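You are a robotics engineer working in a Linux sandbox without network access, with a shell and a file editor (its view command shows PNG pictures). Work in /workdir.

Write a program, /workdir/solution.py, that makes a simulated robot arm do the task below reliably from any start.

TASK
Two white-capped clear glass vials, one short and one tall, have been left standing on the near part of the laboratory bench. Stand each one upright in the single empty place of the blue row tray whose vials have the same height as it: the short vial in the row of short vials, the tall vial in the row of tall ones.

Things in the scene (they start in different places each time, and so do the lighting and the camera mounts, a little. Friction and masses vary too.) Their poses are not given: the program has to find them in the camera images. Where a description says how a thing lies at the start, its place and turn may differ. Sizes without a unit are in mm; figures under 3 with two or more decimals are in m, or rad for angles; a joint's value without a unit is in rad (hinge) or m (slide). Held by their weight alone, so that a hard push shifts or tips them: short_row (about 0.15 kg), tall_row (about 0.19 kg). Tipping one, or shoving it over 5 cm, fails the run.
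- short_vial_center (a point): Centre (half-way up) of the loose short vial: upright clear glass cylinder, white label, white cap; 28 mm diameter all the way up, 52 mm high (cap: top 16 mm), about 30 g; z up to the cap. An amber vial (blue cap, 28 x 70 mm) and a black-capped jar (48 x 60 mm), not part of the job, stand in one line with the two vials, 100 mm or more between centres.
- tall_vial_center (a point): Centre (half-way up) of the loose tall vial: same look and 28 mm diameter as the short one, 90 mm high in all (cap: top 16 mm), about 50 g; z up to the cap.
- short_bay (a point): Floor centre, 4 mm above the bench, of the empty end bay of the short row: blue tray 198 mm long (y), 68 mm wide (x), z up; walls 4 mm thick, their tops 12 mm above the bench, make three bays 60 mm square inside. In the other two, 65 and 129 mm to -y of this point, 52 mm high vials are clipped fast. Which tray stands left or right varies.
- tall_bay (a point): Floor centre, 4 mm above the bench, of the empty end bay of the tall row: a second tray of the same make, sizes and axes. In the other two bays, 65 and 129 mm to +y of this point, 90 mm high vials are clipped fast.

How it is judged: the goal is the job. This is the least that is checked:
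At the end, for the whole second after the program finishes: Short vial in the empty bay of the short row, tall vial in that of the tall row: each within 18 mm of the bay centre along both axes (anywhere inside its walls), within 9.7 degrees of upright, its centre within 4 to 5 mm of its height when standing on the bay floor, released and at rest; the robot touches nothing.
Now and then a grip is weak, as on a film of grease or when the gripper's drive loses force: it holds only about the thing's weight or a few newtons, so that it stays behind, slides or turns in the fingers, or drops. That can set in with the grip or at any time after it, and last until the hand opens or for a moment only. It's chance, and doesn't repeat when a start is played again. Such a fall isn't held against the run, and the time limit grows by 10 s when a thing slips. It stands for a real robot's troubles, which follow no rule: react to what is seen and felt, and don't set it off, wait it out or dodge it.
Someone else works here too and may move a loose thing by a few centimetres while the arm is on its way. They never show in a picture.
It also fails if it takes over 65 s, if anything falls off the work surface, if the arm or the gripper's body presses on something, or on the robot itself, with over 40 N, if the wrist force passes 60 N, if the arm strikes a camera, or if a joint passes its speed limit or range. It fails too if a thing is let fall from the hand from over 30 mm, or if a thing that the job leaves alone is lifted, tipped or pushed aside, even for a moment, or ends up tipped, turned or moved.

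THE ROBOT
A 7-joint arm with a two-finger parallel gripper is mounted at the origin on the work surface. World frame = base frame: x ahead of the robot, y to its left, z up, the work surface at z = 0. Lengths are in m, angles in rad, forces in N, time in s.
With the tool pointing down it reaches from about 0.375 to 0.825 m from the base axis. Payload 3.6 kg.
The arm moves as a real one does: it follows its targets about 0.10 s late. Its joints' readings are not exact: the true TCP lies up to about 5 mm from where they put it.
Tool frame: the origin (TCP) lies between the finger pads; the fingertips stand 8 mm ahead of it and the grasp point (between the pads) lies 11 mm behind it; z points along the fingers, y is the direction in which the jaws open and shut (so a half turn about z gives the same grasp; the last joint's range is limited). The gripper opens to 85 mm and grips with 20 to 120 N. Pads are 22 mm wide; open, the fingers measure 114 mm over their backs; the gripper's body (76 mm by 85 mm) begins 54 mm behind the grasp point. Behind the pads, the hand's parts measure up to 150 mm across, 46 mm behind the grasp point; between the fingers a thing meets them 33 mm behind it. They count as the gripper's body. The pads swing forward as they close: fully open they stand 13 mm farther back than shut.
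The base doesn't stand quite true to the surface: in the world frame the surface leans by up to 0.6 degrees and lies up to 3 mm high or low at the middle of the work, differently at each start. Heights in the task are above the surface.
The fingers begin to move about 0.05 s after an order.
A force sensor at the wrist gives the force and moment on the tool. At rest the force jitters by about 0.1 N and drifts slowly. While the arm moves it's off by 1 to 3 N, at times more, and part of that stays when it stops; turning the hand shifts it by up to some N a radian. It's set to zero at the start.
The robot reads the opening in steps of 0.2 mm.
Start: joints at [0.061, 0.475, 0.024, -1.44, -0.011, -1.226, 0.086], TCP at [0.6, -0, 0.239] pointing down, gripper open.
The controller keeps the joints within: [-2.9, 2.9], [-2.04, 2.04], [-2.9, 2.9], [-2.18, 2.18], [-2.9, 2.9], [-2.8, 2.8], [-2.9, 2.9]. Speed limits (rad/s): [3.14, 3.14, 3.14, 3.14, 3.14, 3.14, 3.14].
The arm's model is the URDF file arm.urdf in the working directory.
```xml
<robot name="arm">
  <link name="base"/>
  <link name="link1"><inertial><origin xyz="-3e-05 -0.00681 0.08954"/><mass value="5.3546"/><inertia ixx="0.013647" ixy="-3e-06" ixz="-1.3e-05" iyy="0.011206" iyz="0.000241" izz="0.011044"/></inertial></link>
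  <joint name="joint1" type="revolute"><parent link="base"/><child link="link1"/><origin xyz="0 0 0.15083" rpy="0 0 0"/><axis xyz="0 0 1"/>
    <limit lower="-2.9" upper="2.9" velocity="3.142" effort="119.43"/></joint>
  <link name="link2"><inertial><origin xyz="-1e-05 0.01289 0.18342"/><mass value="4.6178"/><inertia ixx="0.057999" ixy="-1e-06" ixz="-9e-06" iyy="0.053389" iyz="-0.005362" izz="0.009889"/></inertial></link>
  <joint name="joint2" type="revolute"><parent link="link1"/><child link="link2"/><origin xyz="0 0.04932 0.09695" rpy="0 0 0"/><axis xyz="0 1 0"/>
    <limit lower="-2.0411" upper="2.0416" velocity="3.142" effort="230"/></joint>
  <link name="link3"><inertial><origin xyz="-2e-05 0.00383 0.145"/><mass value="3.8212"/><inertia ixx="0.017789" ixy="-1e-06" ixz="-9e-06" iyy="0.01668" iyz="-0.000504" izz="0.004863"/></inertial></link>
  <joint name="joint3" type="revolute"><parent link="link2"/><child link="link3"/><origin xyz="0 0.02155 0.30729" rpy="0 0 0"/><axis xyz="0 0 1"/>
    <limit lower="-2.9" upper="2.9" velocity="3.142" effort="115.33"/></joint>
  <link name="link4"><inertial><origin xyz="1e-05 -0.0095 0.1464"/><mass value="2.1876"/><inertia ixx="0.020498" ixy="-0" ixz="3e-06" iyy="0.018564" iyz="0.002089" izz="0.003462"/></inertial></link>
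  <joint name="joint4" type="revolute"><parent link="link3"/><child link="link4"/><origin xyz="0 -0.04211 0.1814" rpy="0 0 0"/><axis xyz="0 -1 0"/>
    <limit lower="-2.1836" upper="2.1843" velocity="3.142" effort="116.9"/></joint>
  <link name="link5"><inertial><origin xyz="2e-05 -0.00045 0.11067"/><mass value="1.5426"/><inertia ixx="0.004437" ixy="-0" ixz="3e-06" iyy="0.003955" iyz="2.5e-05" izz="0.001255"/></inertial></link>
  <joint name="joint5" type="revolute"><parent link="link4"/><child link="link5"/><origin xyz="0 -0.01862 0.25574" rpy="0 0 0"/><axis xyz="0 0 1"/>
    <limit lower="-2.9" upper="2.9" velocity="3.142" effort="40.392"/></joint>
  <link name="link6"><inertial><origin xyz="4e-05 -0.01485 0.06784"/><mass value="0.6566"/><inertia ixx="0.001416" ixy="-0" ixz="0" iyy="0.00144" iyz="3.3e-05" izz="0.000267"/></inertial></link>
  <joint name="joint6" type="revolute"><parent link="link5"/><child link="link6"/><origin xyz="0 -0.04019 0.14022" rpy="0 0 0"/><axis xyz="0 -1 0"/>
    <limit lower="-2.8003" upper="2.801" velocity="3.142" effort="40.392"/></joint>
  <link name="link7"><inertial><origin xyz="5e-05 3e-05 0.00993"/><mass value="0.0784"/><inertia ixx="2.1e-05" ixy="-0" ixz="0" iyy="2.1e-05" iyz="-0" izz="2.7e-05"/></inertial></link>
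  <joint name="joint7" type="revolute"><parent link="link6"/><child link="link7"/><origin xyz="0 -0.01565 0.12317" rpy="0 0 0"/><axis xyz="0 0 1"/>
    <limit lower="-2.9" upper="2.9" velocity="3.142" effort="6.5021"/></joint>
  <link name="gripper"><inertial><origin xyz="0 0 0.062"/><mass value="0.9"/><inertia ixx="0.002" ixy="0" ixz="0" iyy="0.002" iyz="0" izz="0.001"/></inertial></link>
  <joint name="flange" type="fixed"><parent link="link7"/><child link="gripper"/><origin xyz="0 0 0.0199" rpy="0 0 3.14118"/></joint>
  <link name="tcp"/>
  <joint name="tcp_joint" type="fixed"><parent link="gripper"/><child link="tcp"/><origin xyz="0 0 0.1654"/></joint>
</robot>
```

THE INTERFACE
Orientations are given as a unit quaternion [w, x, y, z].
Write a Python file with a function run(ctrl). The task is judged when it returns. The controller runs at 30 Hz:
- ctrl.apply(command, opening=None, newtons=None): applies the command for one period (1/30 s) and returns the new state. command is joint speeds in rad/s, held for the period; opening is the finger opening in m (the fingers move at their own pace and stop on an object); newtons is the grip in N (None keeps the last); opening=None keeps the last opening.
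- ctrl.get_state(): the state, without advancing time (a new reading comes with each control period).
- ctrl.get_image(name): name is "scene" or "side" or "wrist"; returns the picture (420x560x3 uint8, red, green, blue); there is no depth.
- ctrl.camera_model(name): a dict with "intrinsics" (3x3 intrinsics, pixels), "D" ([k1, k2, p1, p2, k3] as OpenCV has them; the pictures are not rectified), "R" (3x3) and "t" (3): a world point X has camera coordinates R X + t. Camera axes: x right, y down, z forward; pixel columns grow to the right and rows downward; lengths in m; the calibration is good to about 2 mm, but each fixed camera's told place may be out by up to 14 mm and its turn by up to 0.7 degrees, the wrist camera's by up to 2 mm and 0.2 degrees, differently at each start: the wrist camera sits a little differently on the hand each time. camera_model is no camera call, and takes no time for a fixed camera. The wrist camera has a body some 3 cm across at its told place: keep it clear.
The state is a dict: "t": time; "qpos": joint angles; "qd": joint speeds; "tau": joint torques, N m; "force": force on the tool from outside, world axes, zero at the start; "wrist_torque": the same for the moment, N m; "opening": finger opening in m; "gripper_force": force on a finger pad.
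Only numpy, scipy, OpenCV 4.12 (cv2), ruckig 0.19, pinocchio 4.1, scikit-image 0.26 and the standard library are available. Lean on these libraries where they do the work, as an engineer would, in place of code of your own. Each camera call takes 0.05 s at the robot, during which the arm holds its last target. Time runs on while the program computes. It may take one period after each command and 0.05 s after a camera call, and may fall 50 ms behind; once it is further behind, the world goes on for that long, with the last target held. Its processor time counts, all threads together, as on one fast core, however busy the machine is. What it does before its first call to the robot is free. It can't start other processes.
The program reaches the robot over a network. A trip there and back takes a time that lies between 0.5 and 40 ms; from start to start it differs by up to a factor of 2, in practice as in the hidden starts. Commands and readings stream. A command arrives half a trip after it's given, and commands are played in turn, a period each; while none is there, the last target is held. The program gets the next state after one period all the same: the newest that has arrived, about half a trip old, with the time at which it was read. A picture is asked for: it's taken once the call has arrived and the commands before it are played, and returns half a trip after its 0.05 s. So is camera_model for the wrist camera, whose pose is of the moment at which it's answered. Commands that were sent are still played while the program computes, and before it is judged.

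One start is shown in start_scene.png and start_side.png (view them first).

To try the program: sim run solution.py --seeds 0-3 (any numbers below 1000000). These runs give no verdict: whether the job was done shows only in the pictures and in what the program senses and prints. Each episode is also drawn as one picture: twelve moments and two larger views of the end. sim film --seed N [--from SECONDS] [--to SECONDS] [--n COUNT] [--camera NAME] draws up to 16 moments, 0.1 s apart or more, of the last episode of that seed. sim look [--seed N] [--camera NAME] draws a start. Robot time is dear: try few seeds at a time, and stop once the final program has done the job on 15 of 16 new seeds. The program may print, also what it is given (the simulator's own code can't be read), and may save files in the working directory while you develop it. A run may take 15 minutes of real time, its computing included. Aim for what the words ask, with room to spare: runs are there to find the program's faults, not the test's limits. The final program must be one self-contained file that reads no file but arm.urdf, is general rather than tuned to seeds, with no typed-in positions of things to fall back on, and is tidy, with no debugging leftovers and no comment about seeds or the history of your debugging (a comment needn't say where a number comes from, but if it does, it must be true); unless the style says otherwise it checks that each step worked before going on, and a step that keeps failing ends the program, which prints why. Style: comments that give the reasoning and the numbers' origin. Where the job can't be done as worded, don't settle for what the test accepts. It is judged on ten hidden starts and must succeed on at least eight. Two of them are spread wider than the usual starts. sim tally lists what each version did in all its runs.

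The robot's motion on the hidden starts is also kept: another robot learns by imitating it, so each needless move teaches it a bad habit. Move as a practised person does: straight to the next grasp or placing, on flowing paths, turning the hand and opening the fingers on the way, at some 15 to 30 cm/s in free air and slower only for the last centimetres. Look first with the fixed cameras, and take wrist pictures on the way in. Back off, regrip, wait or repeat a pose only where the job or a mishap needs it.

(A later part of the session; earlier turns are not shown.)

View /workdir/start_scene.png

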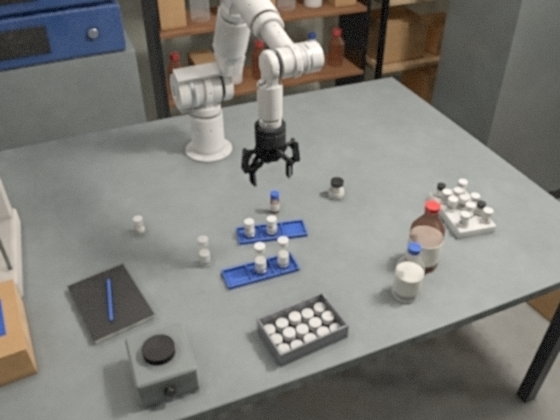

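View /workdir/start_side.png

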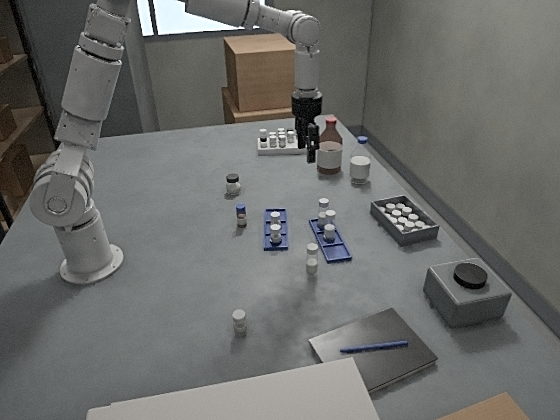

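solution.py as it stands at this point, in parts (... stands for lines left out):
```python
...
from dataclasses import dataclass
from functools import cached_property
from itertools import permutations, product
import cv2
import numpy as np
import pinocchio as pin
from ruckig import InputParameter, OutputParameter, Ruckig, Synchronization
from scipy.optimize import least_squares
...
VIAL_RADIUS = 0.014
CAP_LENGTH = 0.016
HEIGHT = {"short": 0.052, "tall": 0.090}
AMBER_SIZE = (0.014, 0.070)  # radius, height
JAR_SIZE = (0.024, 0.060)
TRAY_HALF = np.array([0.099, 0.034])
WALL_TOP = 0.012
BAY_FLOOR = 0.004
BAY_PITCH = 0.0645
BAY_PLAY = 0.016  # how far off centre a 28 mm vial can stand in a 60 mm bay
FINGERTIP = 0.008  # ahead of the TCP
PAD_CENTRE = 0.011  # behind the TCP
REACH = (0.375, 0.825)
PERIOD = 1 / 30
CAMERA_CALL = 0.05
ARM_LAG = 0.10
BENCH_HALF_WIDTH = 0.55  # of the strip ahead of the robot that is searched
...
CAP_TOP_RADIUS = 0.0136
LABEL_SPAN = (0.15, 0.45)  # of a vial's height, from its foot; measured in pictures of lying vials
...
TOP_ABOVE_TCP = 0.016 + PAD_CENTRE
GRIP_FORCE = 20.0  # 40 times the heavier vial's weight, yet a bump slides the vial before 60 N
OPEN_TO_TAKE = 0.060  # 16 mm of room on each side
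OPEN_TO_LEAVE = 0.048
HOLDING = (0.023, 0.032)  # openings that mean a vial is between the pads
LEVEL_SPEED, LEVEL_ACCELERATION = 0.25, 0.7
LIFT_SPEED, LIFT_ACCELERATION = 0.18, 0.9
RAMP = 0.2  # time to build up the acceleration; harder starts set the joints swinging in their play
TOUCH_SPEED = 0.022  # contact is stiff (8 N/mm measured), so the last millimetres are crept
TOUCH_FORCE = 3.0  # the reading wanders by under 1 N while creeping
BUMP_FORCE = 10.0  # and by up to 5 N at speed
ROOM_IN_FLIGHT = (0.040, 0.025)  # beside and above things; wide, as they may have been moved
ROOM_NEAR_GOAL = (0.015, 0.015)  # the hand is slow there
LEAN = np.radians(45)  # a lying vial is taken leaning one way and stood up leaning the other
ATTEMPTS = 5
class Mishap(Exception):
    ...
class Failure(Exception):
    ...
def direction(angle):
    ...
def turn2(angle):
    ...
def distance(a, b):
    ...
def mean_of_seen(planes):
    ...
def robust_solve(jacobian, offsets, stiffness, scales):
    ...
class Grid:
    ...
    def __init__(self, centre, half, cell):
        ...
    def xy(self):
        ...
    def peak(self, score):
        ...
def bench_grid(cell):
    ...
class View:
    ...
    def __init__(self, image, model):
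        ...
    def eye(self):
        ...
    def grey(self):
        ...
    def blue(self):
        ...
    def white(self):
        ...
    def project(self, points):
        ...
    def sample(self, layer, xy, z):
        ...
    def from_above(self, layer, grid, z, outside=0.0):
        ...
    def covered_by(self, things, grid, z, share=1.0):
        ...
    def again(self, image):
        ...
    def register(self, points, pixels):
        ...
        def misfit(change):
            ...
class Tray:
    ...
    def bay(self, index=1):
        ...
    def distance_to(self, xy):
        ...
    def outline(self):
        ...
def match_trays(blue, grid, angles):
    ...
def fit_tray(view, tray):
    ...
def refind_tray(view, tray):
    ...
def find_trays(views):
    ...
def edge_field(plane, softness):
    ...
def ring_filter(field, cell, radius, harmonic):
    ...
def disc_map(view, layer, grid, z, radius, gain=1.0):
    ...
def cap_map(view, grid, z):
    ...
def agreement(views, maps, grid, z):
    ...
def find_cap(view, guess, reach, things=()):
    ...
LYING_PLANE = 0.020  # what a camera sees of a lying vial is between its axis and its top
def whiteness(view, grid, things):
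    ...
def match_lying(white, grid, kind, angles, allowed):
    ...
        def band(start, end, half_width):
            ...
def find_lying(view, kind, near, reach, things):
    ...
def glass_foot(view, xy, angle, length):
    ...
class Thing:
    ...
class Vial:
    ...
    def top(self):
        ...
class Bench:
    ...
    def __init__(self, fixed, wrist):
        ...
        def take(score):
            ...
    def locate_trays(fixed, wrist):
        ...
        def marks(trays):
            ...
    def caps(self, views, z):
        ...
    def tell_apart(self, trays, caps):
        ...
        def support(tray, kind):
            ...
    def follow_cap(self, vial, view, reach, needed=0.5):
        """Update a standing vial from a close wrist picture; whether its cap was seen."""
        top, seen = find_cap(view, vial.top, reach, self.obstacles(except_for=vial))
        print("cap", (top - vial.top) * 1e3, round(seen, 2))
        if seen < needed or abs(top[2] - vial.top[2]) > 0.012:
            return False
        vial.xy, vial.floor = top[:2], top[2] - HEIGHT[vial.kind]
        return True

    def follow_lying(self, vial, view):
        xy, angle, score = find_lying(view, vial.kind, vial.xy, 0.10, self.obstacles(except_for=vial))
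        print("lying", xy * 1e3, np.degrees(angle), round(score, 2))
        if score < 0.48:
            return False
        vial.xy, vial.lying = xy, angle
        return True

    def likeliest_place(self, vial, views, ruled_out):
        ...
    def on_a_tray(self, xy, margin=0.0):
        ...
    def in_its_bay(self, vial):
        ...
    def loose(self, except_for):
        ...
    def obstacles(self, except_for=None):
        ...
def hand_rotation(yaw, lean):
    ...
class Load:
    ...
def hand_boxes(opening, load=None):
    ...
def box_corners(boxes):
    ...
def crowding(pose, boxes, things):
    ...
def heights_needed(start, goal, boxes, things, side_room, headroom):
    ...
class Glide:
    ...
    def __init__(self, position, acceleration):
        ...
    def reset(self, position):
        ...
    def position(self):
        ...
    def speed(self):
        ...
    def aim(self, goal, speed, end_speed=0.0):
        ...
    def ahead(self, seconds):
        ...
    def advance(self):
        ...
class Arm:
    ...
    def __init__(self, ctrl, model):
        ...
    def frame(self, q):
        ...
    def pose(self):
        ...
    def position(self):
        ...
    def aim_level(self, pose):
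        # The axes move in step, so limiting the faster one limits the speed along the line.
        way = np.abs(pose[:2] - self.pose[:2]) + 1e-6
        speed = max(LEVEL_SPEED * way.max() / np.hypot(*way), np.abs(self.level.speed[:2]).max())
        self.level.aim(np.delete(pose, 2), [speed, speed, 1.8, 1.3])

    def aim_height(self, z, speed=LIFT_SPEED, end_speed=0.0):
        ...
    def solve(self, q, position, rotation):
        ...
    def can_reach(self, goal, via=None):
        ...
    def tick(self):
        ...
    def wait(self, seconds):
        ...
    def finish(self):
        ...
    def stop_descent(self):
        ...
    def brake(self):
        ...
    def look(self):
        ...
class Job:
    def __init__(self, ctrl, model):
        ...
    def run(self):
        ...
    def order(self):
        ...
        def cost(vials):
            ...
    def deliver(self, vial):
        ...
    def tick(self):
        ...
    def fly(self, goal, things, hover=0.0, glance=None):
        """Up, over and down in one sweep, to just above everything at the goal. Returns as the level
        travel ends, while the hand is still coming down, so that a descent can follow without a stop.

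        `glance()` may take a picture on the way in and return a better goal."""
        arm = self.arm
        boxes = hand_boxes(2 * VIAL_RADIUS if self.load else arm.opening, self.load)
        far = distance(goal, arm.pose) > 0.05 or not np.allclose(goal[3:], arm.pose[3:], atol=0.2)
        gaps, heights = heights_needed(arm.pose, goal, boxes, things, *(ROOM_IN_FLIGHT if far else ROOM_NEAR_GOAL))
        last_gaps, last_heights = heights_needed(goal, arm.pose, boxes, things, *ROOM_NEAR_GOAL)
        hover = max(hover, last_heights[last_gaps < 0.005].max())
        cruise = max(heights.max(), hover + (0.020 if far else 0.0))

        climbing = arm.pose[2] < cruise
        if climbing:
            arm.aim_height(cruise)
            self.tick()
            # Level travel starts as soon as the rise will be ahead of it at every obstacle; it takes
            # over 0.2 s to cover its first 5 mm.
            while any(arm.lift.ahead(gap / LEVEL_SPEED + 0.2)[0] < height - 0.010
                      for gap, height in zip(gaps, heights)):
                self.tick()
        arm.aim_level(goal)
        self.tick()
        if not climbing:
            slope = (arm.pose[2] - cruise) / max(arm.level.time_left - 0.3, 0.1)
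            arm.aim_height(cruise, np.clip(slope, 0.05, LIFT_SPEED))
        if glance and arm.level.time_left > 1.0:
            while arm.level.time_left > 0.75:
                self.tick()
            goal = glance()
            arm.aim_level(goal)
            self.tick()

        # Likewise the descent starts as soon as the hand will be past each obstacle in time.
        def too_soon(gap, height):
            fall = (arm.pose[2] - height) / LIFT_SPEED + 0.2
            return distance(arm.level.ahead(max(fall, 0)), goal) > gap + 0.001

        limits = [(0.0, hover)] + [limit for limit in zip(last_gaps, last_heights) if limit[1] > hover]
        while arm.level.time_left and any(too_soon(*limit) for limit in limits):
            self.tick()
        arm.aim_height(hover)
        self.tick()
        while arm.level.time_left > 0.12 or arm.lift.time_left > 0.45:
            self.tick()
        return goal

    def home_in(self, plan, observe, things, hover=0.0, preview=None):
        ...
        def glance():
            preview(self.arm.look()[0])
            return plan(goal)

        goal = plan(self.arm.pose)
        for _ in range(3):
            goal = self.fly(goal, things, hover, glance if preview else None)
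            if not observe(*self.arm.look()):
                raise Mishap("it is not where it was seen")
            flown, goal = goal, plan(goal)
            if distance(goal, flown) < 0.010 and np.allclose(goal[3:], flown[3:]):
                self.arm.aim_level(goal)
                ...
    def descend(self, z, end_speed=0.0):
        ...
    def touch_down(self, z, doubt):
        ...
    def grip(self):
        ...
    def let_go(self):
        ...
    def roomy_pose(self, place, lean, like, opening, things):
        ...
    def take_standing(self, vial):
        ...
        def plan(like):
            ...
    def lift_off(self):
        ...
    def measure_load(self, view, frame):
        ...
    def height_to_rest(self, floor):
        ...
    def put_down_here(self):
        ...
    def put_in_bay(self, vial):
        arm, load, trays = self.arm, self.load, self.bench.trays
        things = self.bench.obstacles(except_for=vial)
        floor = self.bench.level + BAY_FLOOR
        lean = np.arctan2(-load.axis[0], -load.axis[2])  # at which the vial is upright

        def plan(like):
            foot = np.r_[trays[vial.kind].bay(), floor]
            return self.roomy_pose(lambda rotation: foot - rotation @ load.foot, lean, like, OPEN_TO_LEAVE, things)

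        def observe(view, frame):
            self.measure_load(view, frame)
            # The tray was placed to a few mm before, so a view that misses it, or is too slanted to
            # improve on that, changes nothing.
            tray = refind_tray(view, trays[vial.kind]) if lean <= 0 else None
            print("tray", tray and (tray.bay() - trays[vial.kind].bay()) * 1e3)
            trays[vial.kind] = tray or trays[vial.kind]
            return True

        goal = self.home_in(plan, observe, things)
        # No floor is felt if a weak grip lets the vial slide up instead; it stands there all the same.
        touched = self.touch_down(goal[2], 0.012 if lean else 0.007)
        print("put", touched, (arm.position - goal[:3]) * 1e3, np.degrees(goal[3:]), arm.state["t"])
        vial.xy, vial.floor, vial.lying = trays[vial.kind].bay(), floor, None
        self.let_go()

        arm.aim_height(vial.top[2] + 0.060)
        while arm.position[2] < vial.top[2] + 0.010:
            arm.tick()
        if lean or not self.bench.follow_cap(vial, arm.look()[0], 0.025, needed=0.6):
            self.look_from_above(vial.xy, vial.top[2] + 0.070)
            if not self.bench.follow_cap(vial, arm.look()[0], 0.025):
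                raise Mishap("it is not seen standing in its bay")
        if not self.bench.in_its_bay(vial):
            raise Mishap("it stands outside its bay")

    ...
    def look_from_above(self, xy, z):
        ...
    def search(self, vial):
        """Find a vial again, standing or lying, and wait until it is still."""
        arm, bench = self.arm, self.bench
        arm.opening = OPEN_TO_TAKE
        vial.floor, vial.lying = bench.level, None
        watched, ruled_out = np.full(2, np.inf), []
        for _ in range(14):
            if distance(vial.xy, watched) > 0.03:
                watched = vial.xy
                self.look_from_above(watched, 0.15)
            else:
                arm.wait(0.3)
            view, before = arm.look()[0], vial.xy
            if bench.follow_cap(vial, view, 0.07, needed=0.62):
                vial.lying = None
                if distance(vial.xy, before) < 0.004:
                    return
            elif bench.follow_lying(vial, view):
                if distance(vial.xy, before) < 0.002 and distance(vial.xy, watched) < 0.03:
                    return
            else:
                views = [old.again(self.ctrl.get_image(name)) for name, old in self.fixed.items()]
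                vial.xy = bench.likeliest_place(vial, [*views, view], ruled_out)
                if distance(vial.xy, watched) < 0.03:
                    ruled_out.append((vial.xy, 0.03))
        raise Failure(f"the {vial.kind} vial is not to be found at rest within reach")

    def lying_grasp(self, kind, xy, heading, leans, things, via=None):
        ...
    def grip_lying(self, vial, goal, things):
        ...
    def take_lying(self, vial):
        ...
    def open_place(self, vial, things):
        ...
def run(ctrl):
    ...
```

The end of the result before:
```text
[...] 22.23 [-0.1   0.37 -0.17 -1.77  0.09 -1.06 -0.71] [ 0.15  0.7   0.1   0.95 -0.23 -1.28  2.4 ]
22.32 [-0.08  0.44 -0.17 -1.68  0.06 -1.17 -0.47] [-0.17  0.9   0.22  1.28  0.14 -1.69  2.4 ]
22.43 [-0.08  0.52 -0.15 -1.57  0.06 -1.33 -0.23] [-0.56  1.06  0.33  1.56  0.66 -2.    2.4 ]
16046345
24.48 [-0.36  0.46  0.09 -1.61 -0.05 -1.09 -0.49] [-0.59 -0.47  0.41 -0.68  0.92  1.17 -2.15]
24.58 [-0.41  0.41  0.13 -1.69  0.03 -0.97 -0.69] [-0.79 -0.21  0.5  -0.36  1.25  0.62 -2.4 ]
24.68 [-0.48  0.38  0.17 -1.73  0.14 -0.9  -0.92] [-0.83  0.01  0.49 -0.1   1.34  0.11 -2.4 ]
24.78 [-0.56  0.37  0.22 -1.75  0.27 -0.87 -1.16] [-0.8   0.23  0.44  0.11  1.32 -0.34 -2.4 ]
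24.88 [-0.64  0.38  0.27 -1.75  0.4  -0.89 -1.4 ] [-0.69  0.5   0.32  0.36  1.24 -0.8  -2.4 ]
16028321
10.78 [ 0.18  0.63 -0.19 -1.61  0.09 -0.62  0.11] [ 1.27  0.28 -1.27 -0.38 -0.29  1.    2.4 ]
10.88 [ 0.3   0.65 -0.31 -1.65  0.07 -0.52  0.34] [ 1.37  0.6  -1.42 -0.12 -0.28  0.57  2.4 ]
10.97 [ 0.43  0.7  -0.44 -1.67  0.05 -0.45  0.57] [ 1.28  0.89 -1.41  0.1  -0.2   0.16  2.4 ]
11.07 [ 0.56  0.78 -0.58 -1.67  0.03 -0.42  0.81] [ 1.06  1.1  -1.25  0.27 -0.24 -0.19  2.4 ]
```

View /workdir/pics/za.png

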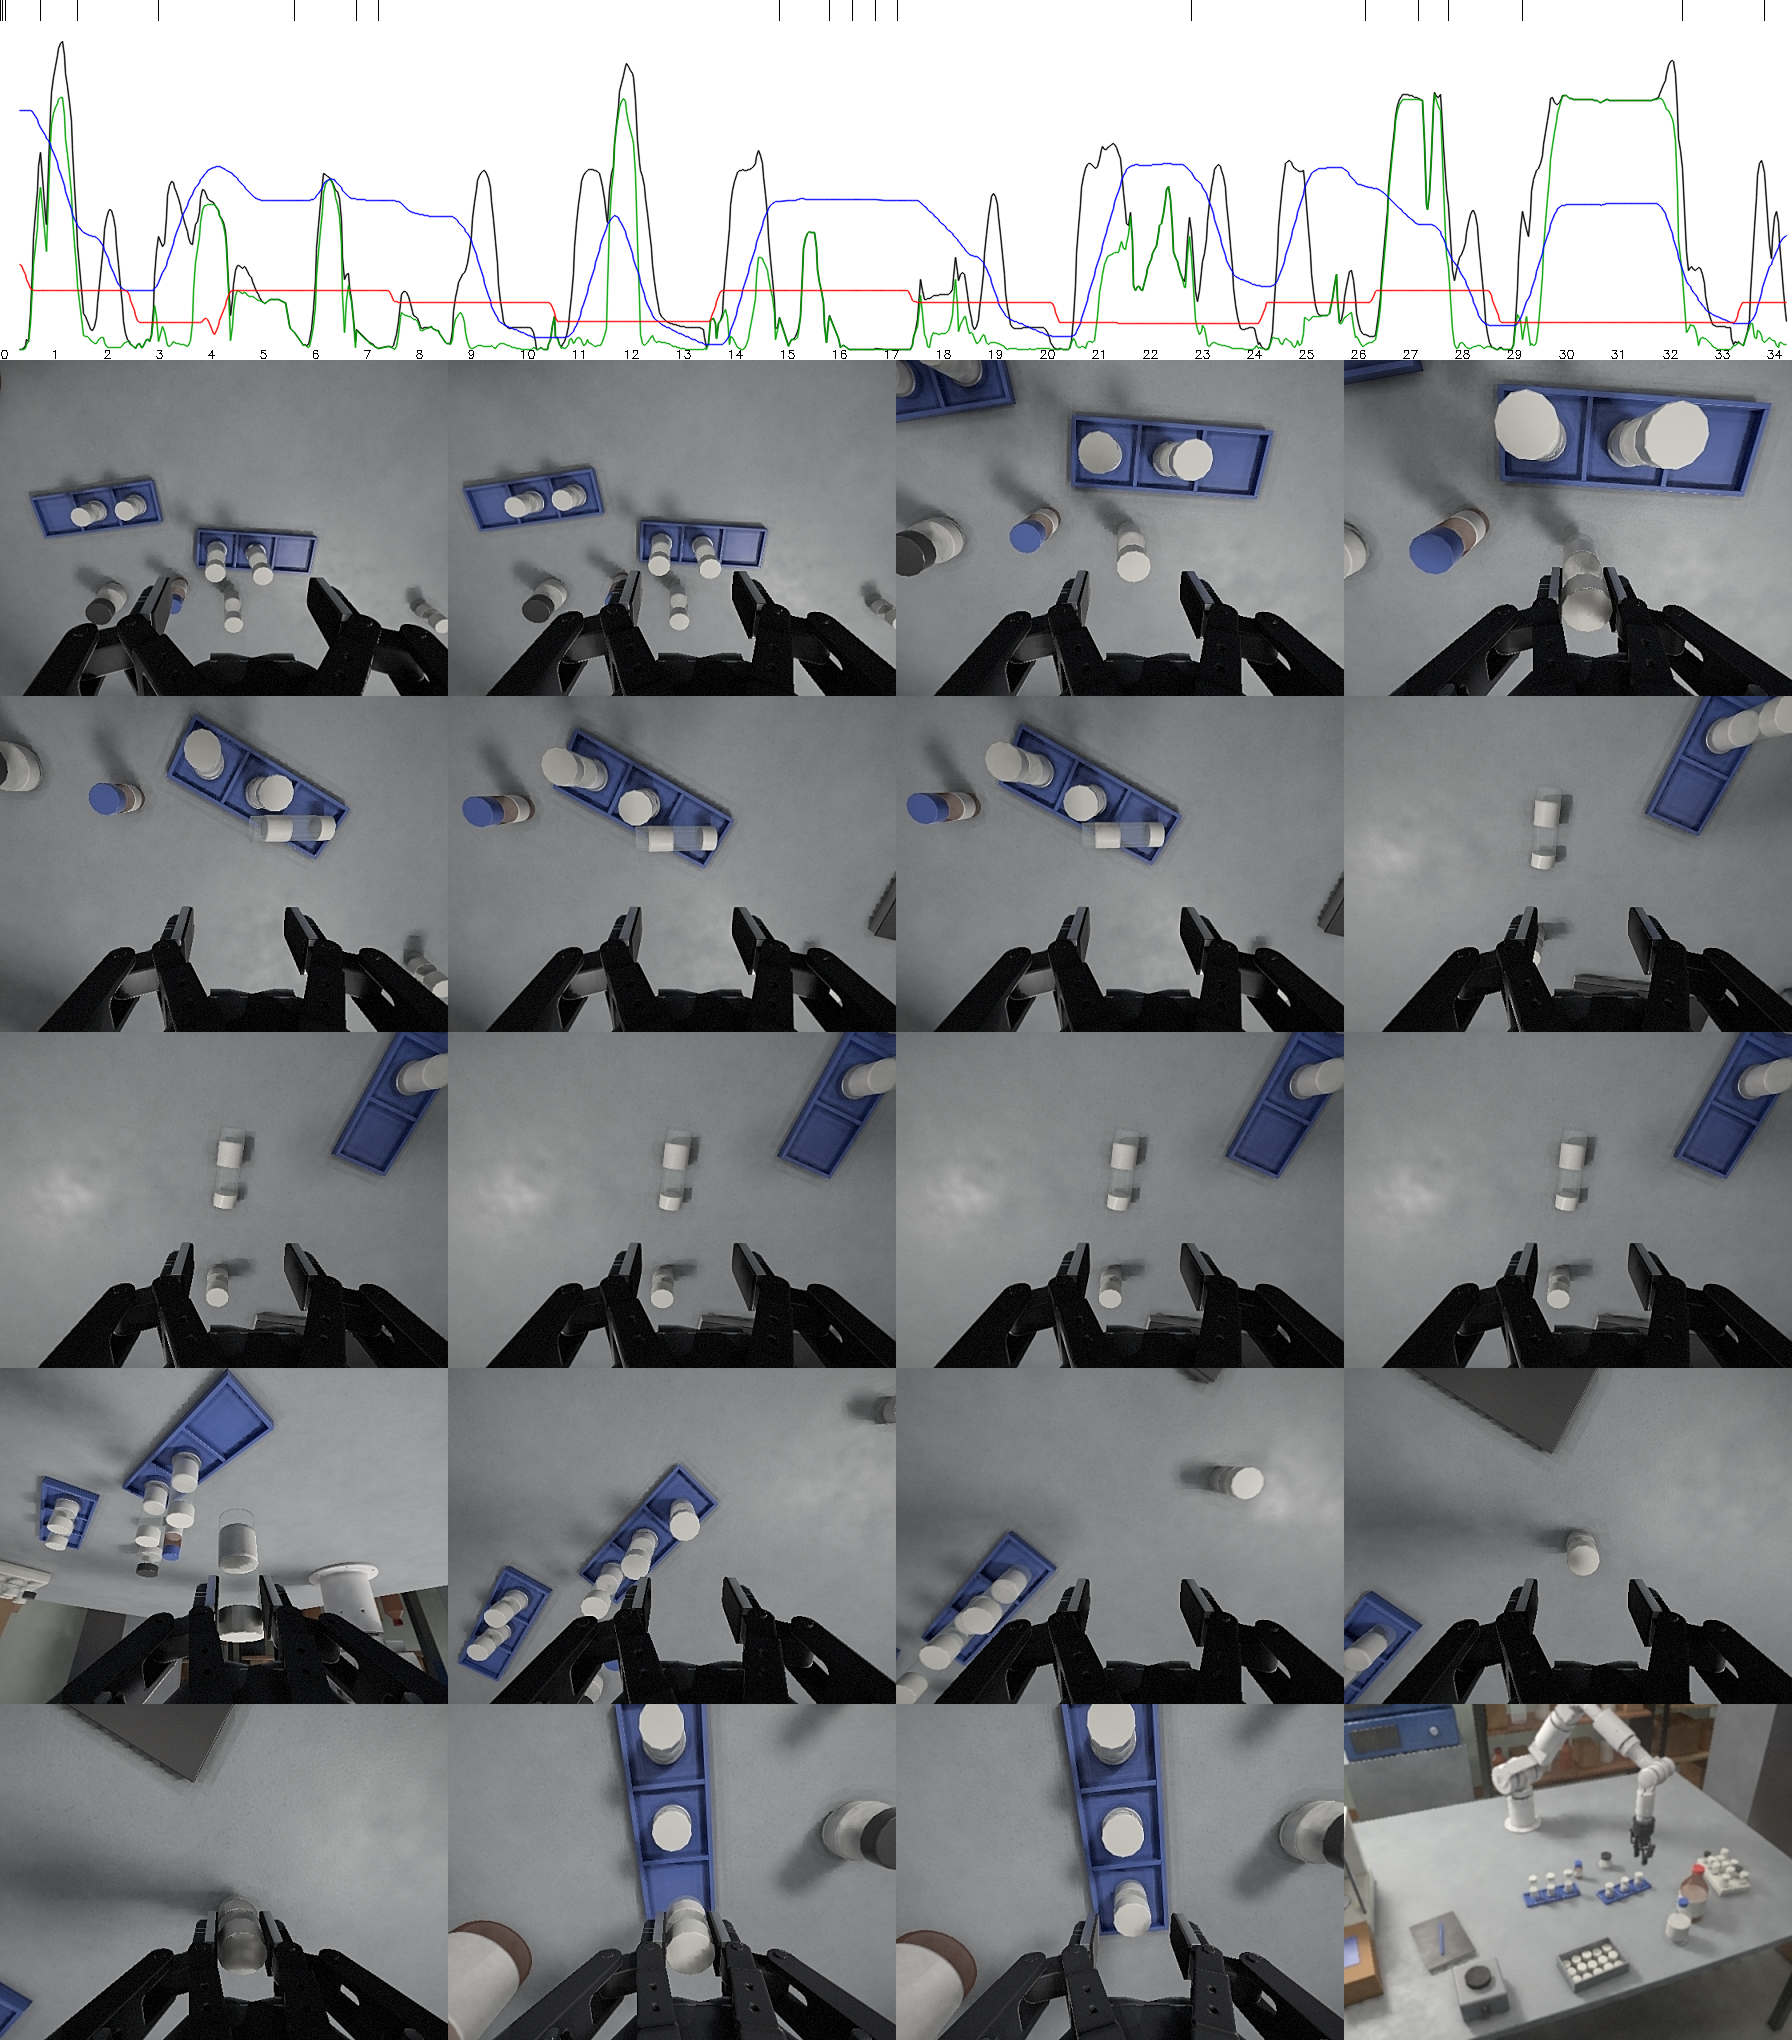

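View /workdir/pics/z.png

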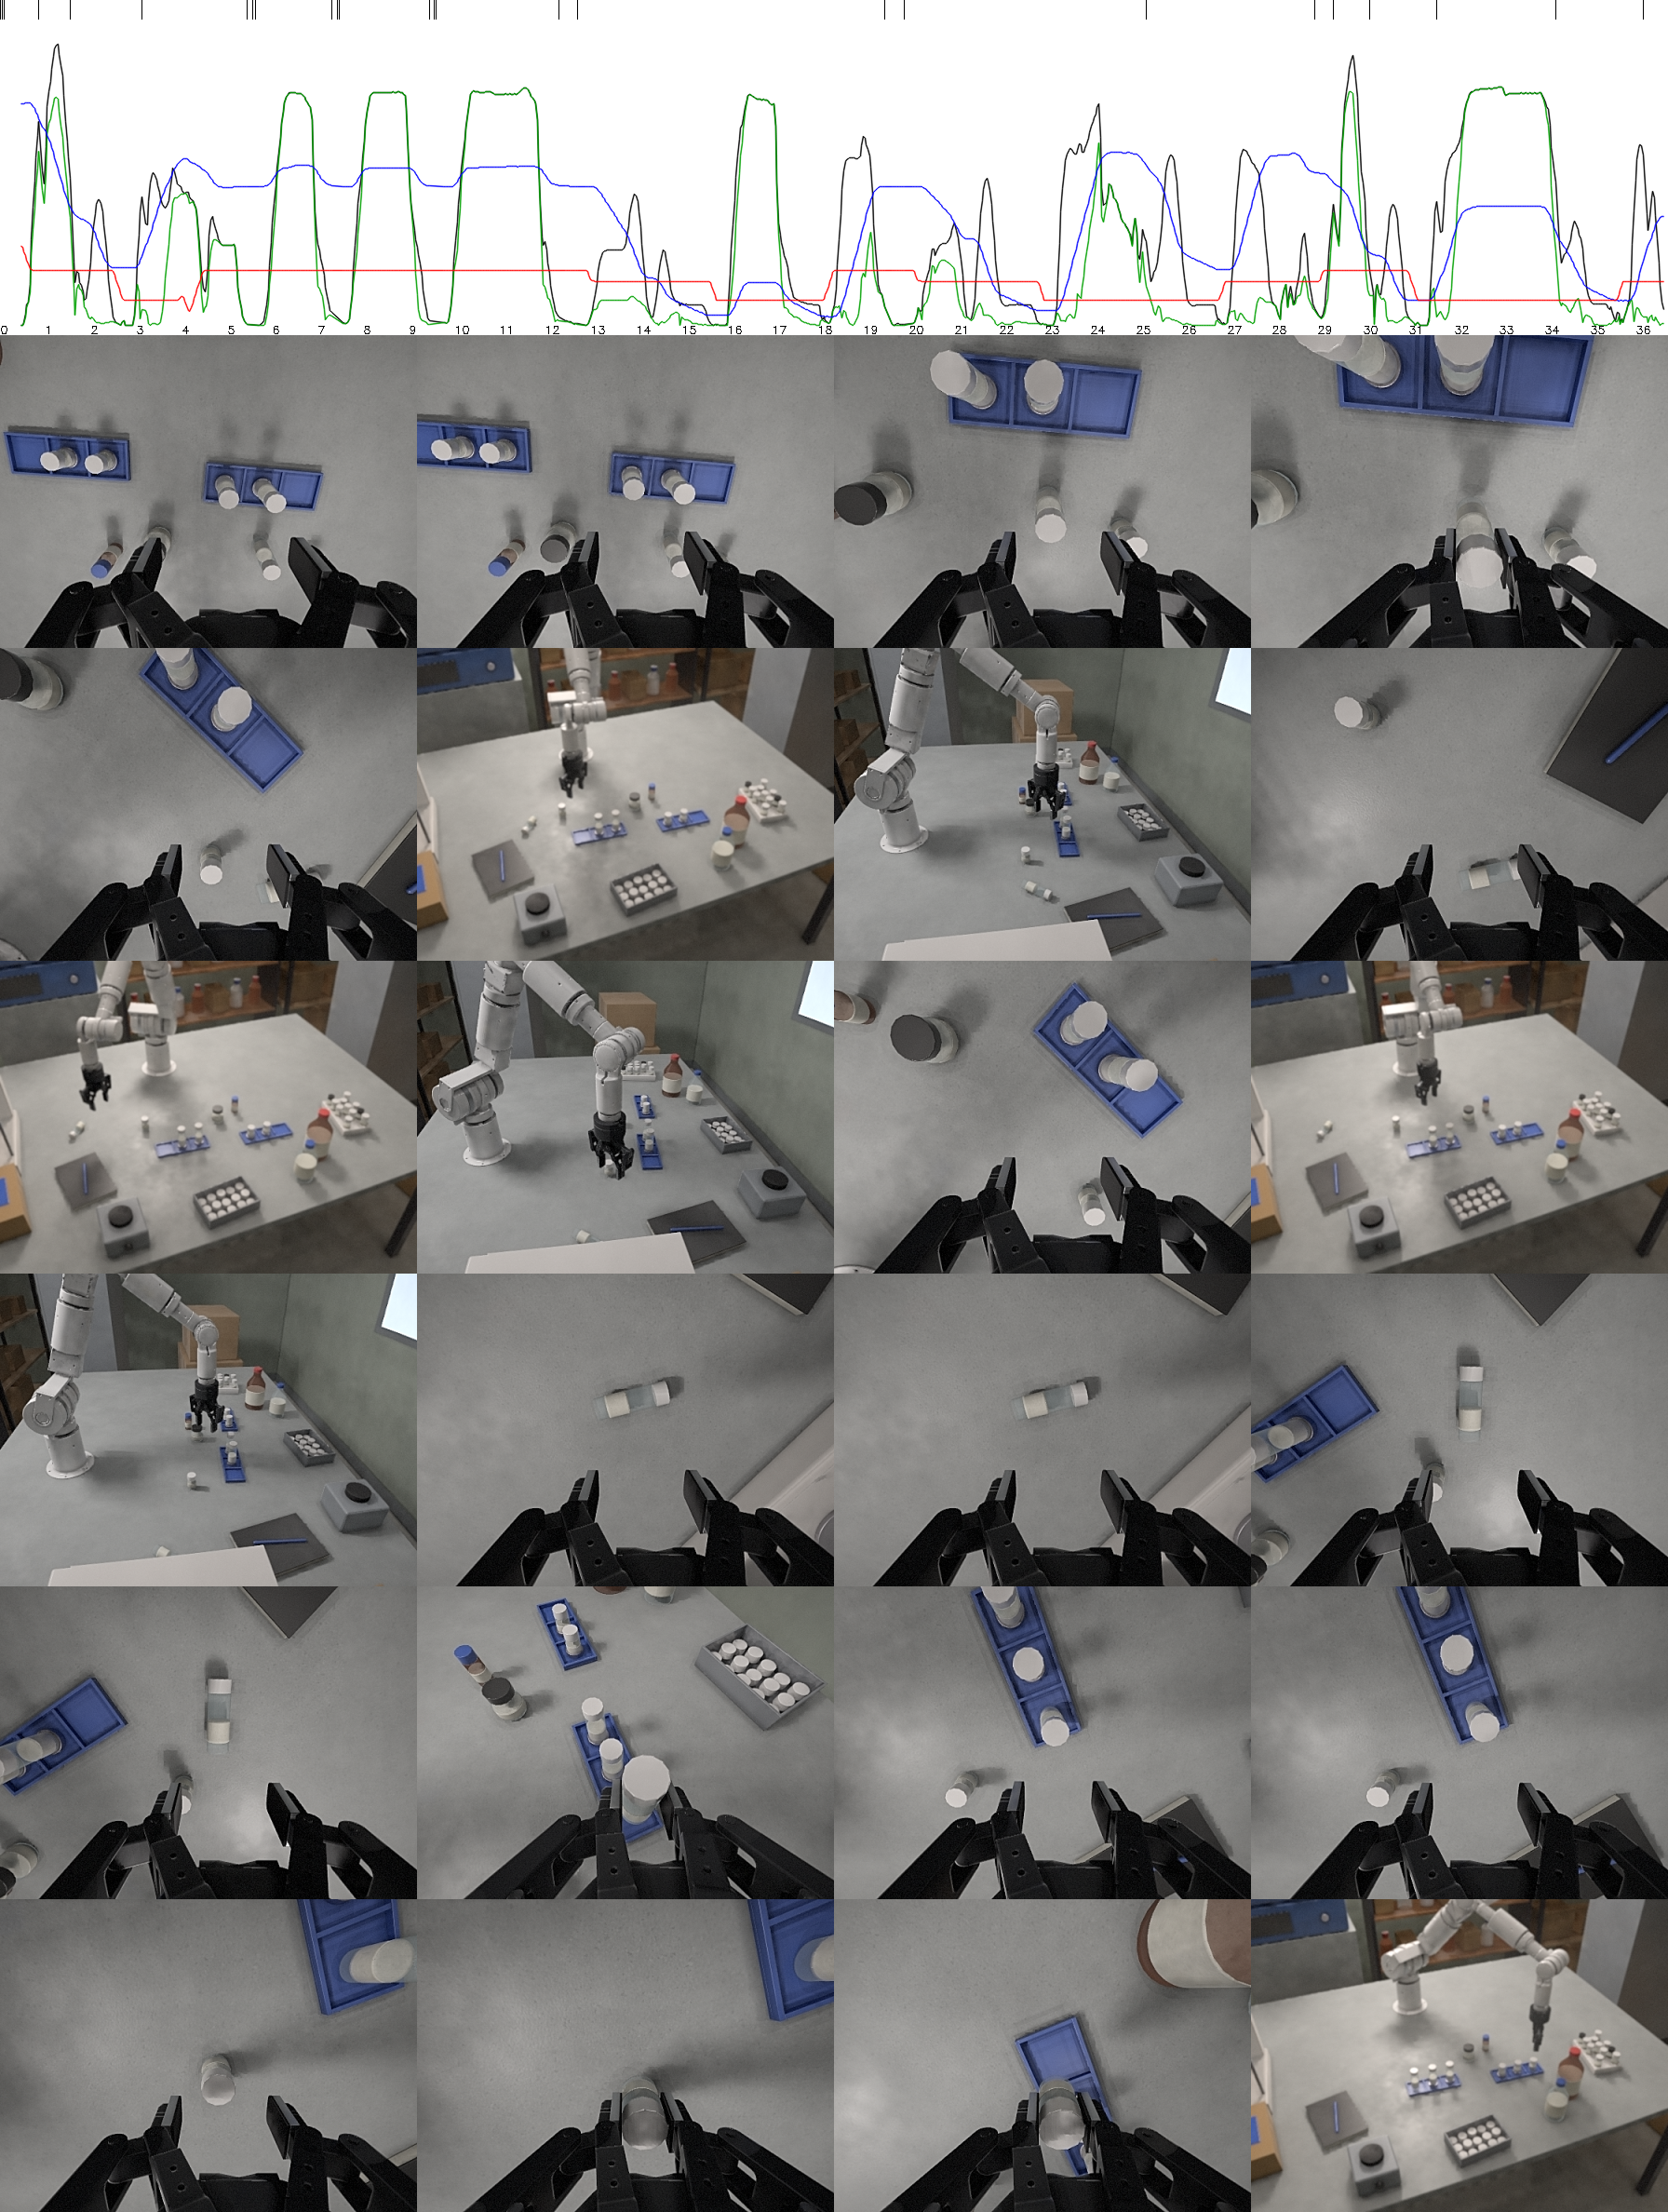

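```bash
cd /workdir; python - <<'E'
s=open('solution.py').read()
def rep(a,b):
    global s
    assert a in s,a
    s=s.replace(a,b)
def between(a,b,new):
    global s
    i=s.index(a);j=s.index(b,i);s=s[:i]+new+s[j:]
rep("""        self.level.aim(np.delete(pose, 2), [speed, speed, 1.8, 1.3])""","""        # Turning a leaning hand swings the whole wrist about, which asks more of the joints.
        leaning = max(abs(pose[4]), abs(self.pose[4])) > 0.1
        self.level.aim(np.delete(pose, 2), [speed, speed, 1.1 if leaning else 1.7, 1.0])""")
rep("arm.level.time_left > 1.0:","arm.level.time_left > 1.3:")
rep("/ LIFT_SPEED + 0.2\n","/ LIFT_SPEED + 0.15\n")
rep("arm.level.time_left > 0.12 or","arm.level.time_left > 0.2 or")
rep("""            if not observe(*self.arm.look()):
                raise Mishap("it is not where it was seen")
""","""            if not observe(*self.arm.look()):
                self.arm.finish()  # a finger may have been in the way
                if not observe(*self.arm.look()):
                    raise Mishap("it is not where it was seen")
""")
between("            # The tray was placed to a few","            return True\n\n        goal = self.home_in(plan, observe, things)","""            if lean <= 0:  # leaning the other way, the camera's view is too slanted to be of use
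                self.bench.follow_tray(vial.kind, view)
""")
rep("    def follow_lying",'''    def follow_tray(self, kind, view):
        """Update a tray from a wrist picture: by its rim, or by its middle vial if its ends are hidden."""
        tray = self.trays[kind]
        self.trays[kind] = refind_tray(view, tray)
        how = "rim"
        if self.trays[kind] is None:
            top, seen = find_cap(view, np.r_[tray.centre, self.level + BAY_FLOOR + HEIGHT[kind]], BAY_PITCH / 2)
            self.trays[kind] = Tray(top[:2], tray.angle) if seen > 0.65 else tray
            how = seen
        print("tray", (self.trays[kind].bay() - tray.bay()) * 1e3, how)

    def follow_lying''')
between("        if lean or not self.bench.follow_cap(vial, arm.look()[0], 0.025, needed=0.6)","        if not self.bench.in_its_bay",'''        if lean or not self.bench.follow_cap(vial, arm.look()[0], 0.025):
            self.look_from_above(vial.xy, vial.top[2] + 0.070)
            if not self.bench.follow_cap(vial, arm.look()[0], 0.025):
                raise Mishap("it is not seen standing in its bay")
''')
rep("vial.xy, 0.10, self.obs","vial.xy, 0.14, self.obs")
rep("if distance(vial.xy, watched) > 0.03:\n                watched","if distance(vial.xy, watched) > 0.05:\n                watched")
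rep("distance(vial.xy, before) < 0.002 and distance(vial.xy, watched) < 0.03","distance(vial.xy, before) < 0.0035 and distance(vial.xy, watched) <= 0.05")
rep("""                if distance(vial.xy, watched) < 0.03:
                    ruled_out""","""                if distance(vial.xy, watched) <= 0.05:
                    ruled_out""")
open('solution.py','w').write(s)
E
echo '{}' > cfg.json; sim run dev.py --seeds 4-5;  sim run dev.py --seeds 9-14
```

```text
seed 4: ran (12.9 s, 0.15 s of it while the program computed)
  peaks (forces smoothed over 0.04 s; joint_speed as a share of its limit): {'wrist_N': 12.17, 'joint_speed': 0.46}
  printed:
    cap [-3.4  2.9 -6.1] 0.51
    cap [-1.   1.4 -1.3] 0.85
    took [492.3 189.2  25. ] [ 0.8 -1.3  1.2] -49.891955403311584 2.575
    hand [-1.3  0.1 26.5] 0.66 19.777610823512077
    hand [-1.4  0.6 26.2] 0.58 19.790844842791557
    tray [0.1 1.8] rim
    put True [-0.1 -0.1 -1. ] [-79.9  -0. ] 4.7417
    cap [-1.   1.  -1.1] 0.76
    cap [ 0.1  4.3 -1.8] 0.83
    took [469.   99.9  62. ] [ 0.4 -0.4  0.8] -79.89195540331157 7.3417
    hand [-0.8 -0.2 27.5] 0.56 20.497465878725052
    hand [-1.4  0.6 26.5] 0.62 20.49825891852379
    tray [-1.2  0.9] rim
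    put True [ 0.1 -0.9 -0.5] [-79.9  -0. ] 10.45
    cap [-0.3 -0.9 -0.5] 0.58
    Both vials stand in their bays.
    data/run_16117860.pkl end t=11.5
seed 5: ran (17.37 s, 0.22 s of it while the program computed)
  peaks (forces smoothed over 0.04 s; joint_speed as a share of its limit): {'wrist_N': 14.62, 'joint_speed': 0.53}
  printed:
    cap [25.4 11.7 -0.6] 0.31
    cap [-1.2  3.7 -4. ] 0.86
    took [413.3 159.6  58.4] [-0.  -0.1 -0.6] 0.2680260829561194 2.975
    The tall vial: the grip is weak, so it is set down and gripped again.
    hand [ 0.7 -1.5 28.6] 0.67 5.967107936739922
    took [412.3 158.6  57.8] [-1.  -1.1 -1.1] 0.2680260829561194 4.7917
    hand [ 2.4 -1.6 28.3] 0.64 20.35398244857788
    hand [ 3.1  1.2 29. ] 0.72 20.347216352820396
    tray [-0.3  6.4] rim
    hand [ 2.6  2.9 29.9] 0.7 4.623006954789162
    tray [-0.2  1.5] rim
    put True [ 0.3 -0.3  1.6] [70.3 -0. ] 8.575
    cap [3.1 1.8 1. ] 0.84
    cap [-2.   5.9 -2.1] 0.85
    took [448.8 245.8  22.9] [ 0.3 -0.1  0. ] 70.2680261507755 11.175
    hand [ 1.7  0.7 27.2] 0.7 19.785244837403297
    hand [ 1.5  0.1 26.5] 0.7 19.78756919503212
    tray [-0.  2.] rim
    put True [-0.1 -0.2 -4.3] [70.3 -0. ] 14.8833
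    cap [ 1.6 -0.2 -4.1] 0.8
    Both vials stand in their bays.
    data/run_16126244.pkl end t=16.0
seed 4 drawn, picture: /workdir/pics/film_42_4.png
seed 5 drawn, picture: /workdir/pics/film_42_5.png
2 run
seed 9: ran (16.1 s, 0.18 s of it while the program computed)
  peaks (forces smoothed over 0.04 s; joint_speed as a share of its limit): {'wrist_N': 14.43, 'joint_speed': 0.34}; upsets: ['short_vial was moved 22 mm at 1.5 s']
  printed:
    cap [-0.4 -4.  -0.2] 0.8
    cap [-19.3  -8.9  -0.8] 0.84
    cap [-0.1  0.4  0.4] 0.84
    took [ 503.9 -328.    24.3] [ 1.3 -0.5 -0.1] 0.019640946200593982 3.5583
    hand [-0.8 -1.7 26.4] 0.64 19.733426123857498
    hand [-3.1  0.4 25. ] 0.76 19.743375778198242
    tray [-1.8  1.6] rim
    put True [ 0.1 -0.6 -1.2] [-50.  -0.] 6.9583
    cap [-1.6 -0.4 -0.8] 0.85
    cap [43.5 40.8 -3.5] 0.32
    cap [-4.4  7.  -5.7] 0.79
    took [397.9 238.9  57.3] [-0.2  0.9  0. ] -49.98035905379941 9.975
    hand [-1.2 -1.8 27.9] 0.75 20.9098581969738
    hand [-2.  -1.1 27.2] 0.82 20.91357260942459
    tray [-0.5 -0. ] rim
    put True [ 0.2 -0.2 -2.4] [-70.  -0.] 13.65
    cap [ 0.7 -2.9  1.3] 0.82
    Both vials stand in their bays.
    data/run_16150049.pkl end t=14.7
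seed 10: ran (13.59 s, 0.28 s of it while the program computed)
  peaks (forces smoothed over 0.04 s; joint_speed as a share of its limit): {'wrist_N': 12.95, 'joint_speed': 0.42}
  printed:
    cap [-2.5  2.2 -2.4] 0.88
    took [545.8 121.6  22.7] [ 1.7 -0.6  0.1] 0.30207861410575165 2.3667
    hand [ 0.   0.5 28.3] 0.71 19.72597360610962
    hand [-0.9 -0.5 27.3] 0.64 19.740382432937622
    tray [1.1 1.5] rim
    put True [ 0.5 -0.7 -1.2] [50.3 -0. ] 4.7917
    cap [ 0.4 -1.5  0. ] 0.75
    cap [-4.  -1.3 -6.2] 0.37
    cap [-1.5  1.5 -2. ] 0.79
    took [425.5 -58.8  61.2] [ 0.5 -0.2  0.2] 50.30207861410575 8.175
    hand [ 0.9  0.9 27.8] 0.72 19.818043559789658
    hand [-0.   1.3 28. ] 0.78 19.83644664287567
    tray [-1.9 -0.4] rim
    put True [ 0.1 -0.7 -2.3] [80.3 -0. ] 11.1417
    cap [ 0.5 -0.9 -2.2] 0.73
    Both vials stand in their bays.
    data/run_16144666.pkl end t=12.2
seed 11: ran (23.72 s, 0.23 s of it while the program computed)
  peaks (forces smoothed over 0.04 s; joint_speed as a share of its limit): {'wrist_N': 14.08, 'joint_speed': 0.19}
  printed:
    cap [-1.5  0.1 -4.4] 0.77
    took [ 538.9 -173.8   21.2] [-0.   0.1  0.6] -0.0477848579532903 2.5917
    hand [-0.5 -1.7 24.5] 0.78 19.745193868875504
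    hand [ 0.3 -1.8 24.4] 0.72 19.763000831007957
    tray [-0.3  3.2] rim
    put True [-0.   0.2 -0.9] [40. -0.] 5.775
    cap [ 1.6 -0.2  2.2] 0.84
    cap [ 1.3  9.4 -2.6] 0.62
    took [542.4 289.1  60.9] [0.6 0.8 0.5] 39.95221514204671 8.5083
    hand [-1.9 -3.6 21.5] 0.73 19.75029319524765
    The tall vial: the grip is weak, so it is set down and gripped again.
    hand [-1.9 -3.6 21.6] 0.72 19.75006654858589
    took [541.8 288.2  60.7] [ 0.  -0.1  0.3] 39.95221514204671 10.575
    hand [-2.4 -4.2 21.5] 0.69 19.76781651377678
    The tall vial: the grip is weak, so it is set down and gripped again.
    hand [-2.4 -4.3 21.4] 0.69 19.774249792099
    took [541.7 288.3  60.6] [-0.1 -0.1  0.2] 39.95221514204671 12.6417
    hand [-2.6 -4.4 21.4] 0.65 19.76276010274887
    The tall vial: the grip is weak, so it is set down and gripped again.
    hand [-2.4 -4.  22.2] 0.67 19.76802259683609
    The tall vial: the grip stays weak.
    cap [-2.9 -4.5 -6.3] 0.84
    cap [-0.2 -0.2 -1. ] 0.88
    cap [1.7 1.5 2.6] 0.73
    took [540.5 285.4  56.3] [0.3 0.3 0.3] 39.95221514204671 17.1
    hand [-0.3 -2.3 26.1] 0.74 20.596224814653397
    hand [ 0.2 -2.4 26.1] 0.77 20.60097500681877
    tray [ 2.6 -1.4] rim
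    put True [-0.1 -0.   1.7] [60. -0.] 21.2667
    cap [ 0.3 -2.   4. ] 0.6
    Both vials stand in their bays.
    data/run_16159539.pkl end t=22.3
seed 12: ran (15.72 s, 0.3 s of it while the program computed)
  peaks (forces smoothed over 0.04 s; joint_speed as a share of its limit): {'wrist_N': 14.42, 'joint_speed': 0.22}
  printed:
    cap [-1.7  1.8  4.3] 0.86
    cap [-2.2 -1.  -3.6] 0.83
    took [ 395.4 -358.4   25. ] [-0.1  0.8 -0.7] -0.03155823879802493 3.5583
    hand [ 2.2 -0.9 29.5] 0.72 19.86253872513771
    hand [ 1.1 -0.5 25.2] 0.71 22.026114016771317
    tray [ 0.5 -0.1] rim
    put True [-0.1 -1.1  2.2] [50. -0.] 6.725
    cap [ 0.6 -1.   0.6] 0.89
    cap [10.3 12.1  1.3] 0.41
    cap [-0.2  1.6 -0.5] 0.88
    took [ 468.3 -106.4   62.5] [ 0.  -0.1  0. ] 49.96844176120197 9.7167
    hand [ 1.7  0.  27.7] 0.73 20.380337834358215
    hand [ 1.2 -0.2 27.5] 0.67 20.384270399808884
    tray [-0.   3.4] 0.6810194827068937
    hand [ 1.4  0.3 27.8] 0.74 20.374571084976196
    tray [0.3 0.4] 0.6871588792691183
    put True [-0.1  0.1 -1.7] [60. -0.] 13.2667
    cap [ 0.6  0.2 -1.6] 0.85
    Both vials stand in their bays.
    data/run_16147082.pkl end t=14.3
seed 13: ran (15.54 s, 0.17 s of it while the program computed)
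  peaks (forces smoothed over 0.04 s; joint_speed as a share of its limit): {'wrist_N': 13.24, 'joint_speed': 0.45}; upsets: ['short_vial was moved 32 mm at 1.0 s']
  printed:
    cap [-3.6  2.2  0.7] 0.34
    cap [-17.2 -22.5  -0.7] 0.83
    cap [-0.5 -0.2 -1.4] 0.82
    took [ 511.  -270.1   22.8] [ 0.3 -1.3 -0.1] 60.3102219834666 3.45
    hand [ 2.5  0.1 27. ] 0.73 19.97091494500637
    hand [ 1.8 -0.9 27. ] 0.77 19.98779185116291
    tray [1.1 2.7] rim
    put True [0.2 0.9 1.2] [40.3 -0. ] 6.5167
    cap [3.2 0.2 2.7] 0.87
    cap [ 0.4  2.5 -3. ] 0.48
    cap [-0.4  2.6 -3.2] 0.8
    took [ 564.8 -171.    59.8] [0.8 0.5 0. ] 40.31022198346658 9.5667
    hand [ 1.5 -1.5 28.4] 0.65 19.83961947262287
    hand [ 0.9 -1.8 27.6] 0.7 19.85021822154522
    tray [1.5 4.3] rim
    hand [ 1.6 -1.  28.4] 0.73 19.86427165567875
    tray [-0.3  0.5] 0.8521159936821507
    put True [-0.  -0.2  1.4] [60.3 -0. ] 13.0917
    cap [ 2.  -2.2  2.4] 0.86
    Both vials stand in their bays.
    data/run_16162624.pkl end t=14.1
seed 14: ran (12.65 s, 0.15 s of it while the program computed)
  peaks (forces smoothed over 0.04 s; joint_speed as a share of its limit): {'wrist_N': 8.91, 'joint_speed': 0.59}
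  printed:
    cap [-2.9  2.1  0.1] 0.84
    took [ 571.7 -165.9   26.4] [1.1 0.  1.3] -0.04912318432770261 2.3583
    hand [-0.9 -1.5 24.5] 0.73 19.750808626413345
    hand [-2.3  0.3 24. ] 0.73 19.775785356760025
    tray [-0.7  0.3] rim
    put True [ 0.3 -2.3 -0.5] [-60.  -0.] 4.825
    cap [-1.5 -1.8 -2.5] 0.83
    cap [-4.2  5.6 -2.9] 0.85
    took [498.3  52.   60.9] [ 0.9 -1.5  0.8] -60.049123184327684 7.6917
    hand [-2.3  1.1 26.7] 0.74 19.88382250070572
    hand [-2.6  1.  26.3] 0.77 19.88486498594284
    tray [0.1 3.6] rim
    put True [ 0.5 -0.4 -0.4] [-60.  -0.] 10.2
    cap [-1.6  0.7 -0.4] 0.84
    Both vials stand in their bays.
    data/run_16162091.pkl end t=11.2
seed 9 drawn, picture: /workdir/pics/film_48_9.png
seed 10 drawn, picture: /workdir/pics/film_48_10.png
seed 11 drawn, picture: /workdir/pics/film_48_11.png
seed 12 drawn, picture: /workdir/pics/film_48_12.png
seed 13 drawn, picture: /workdir/pics/film_48_13.png
seed 14 drawn, picture: /workdir/pics/film_48_14.png
6 run
```

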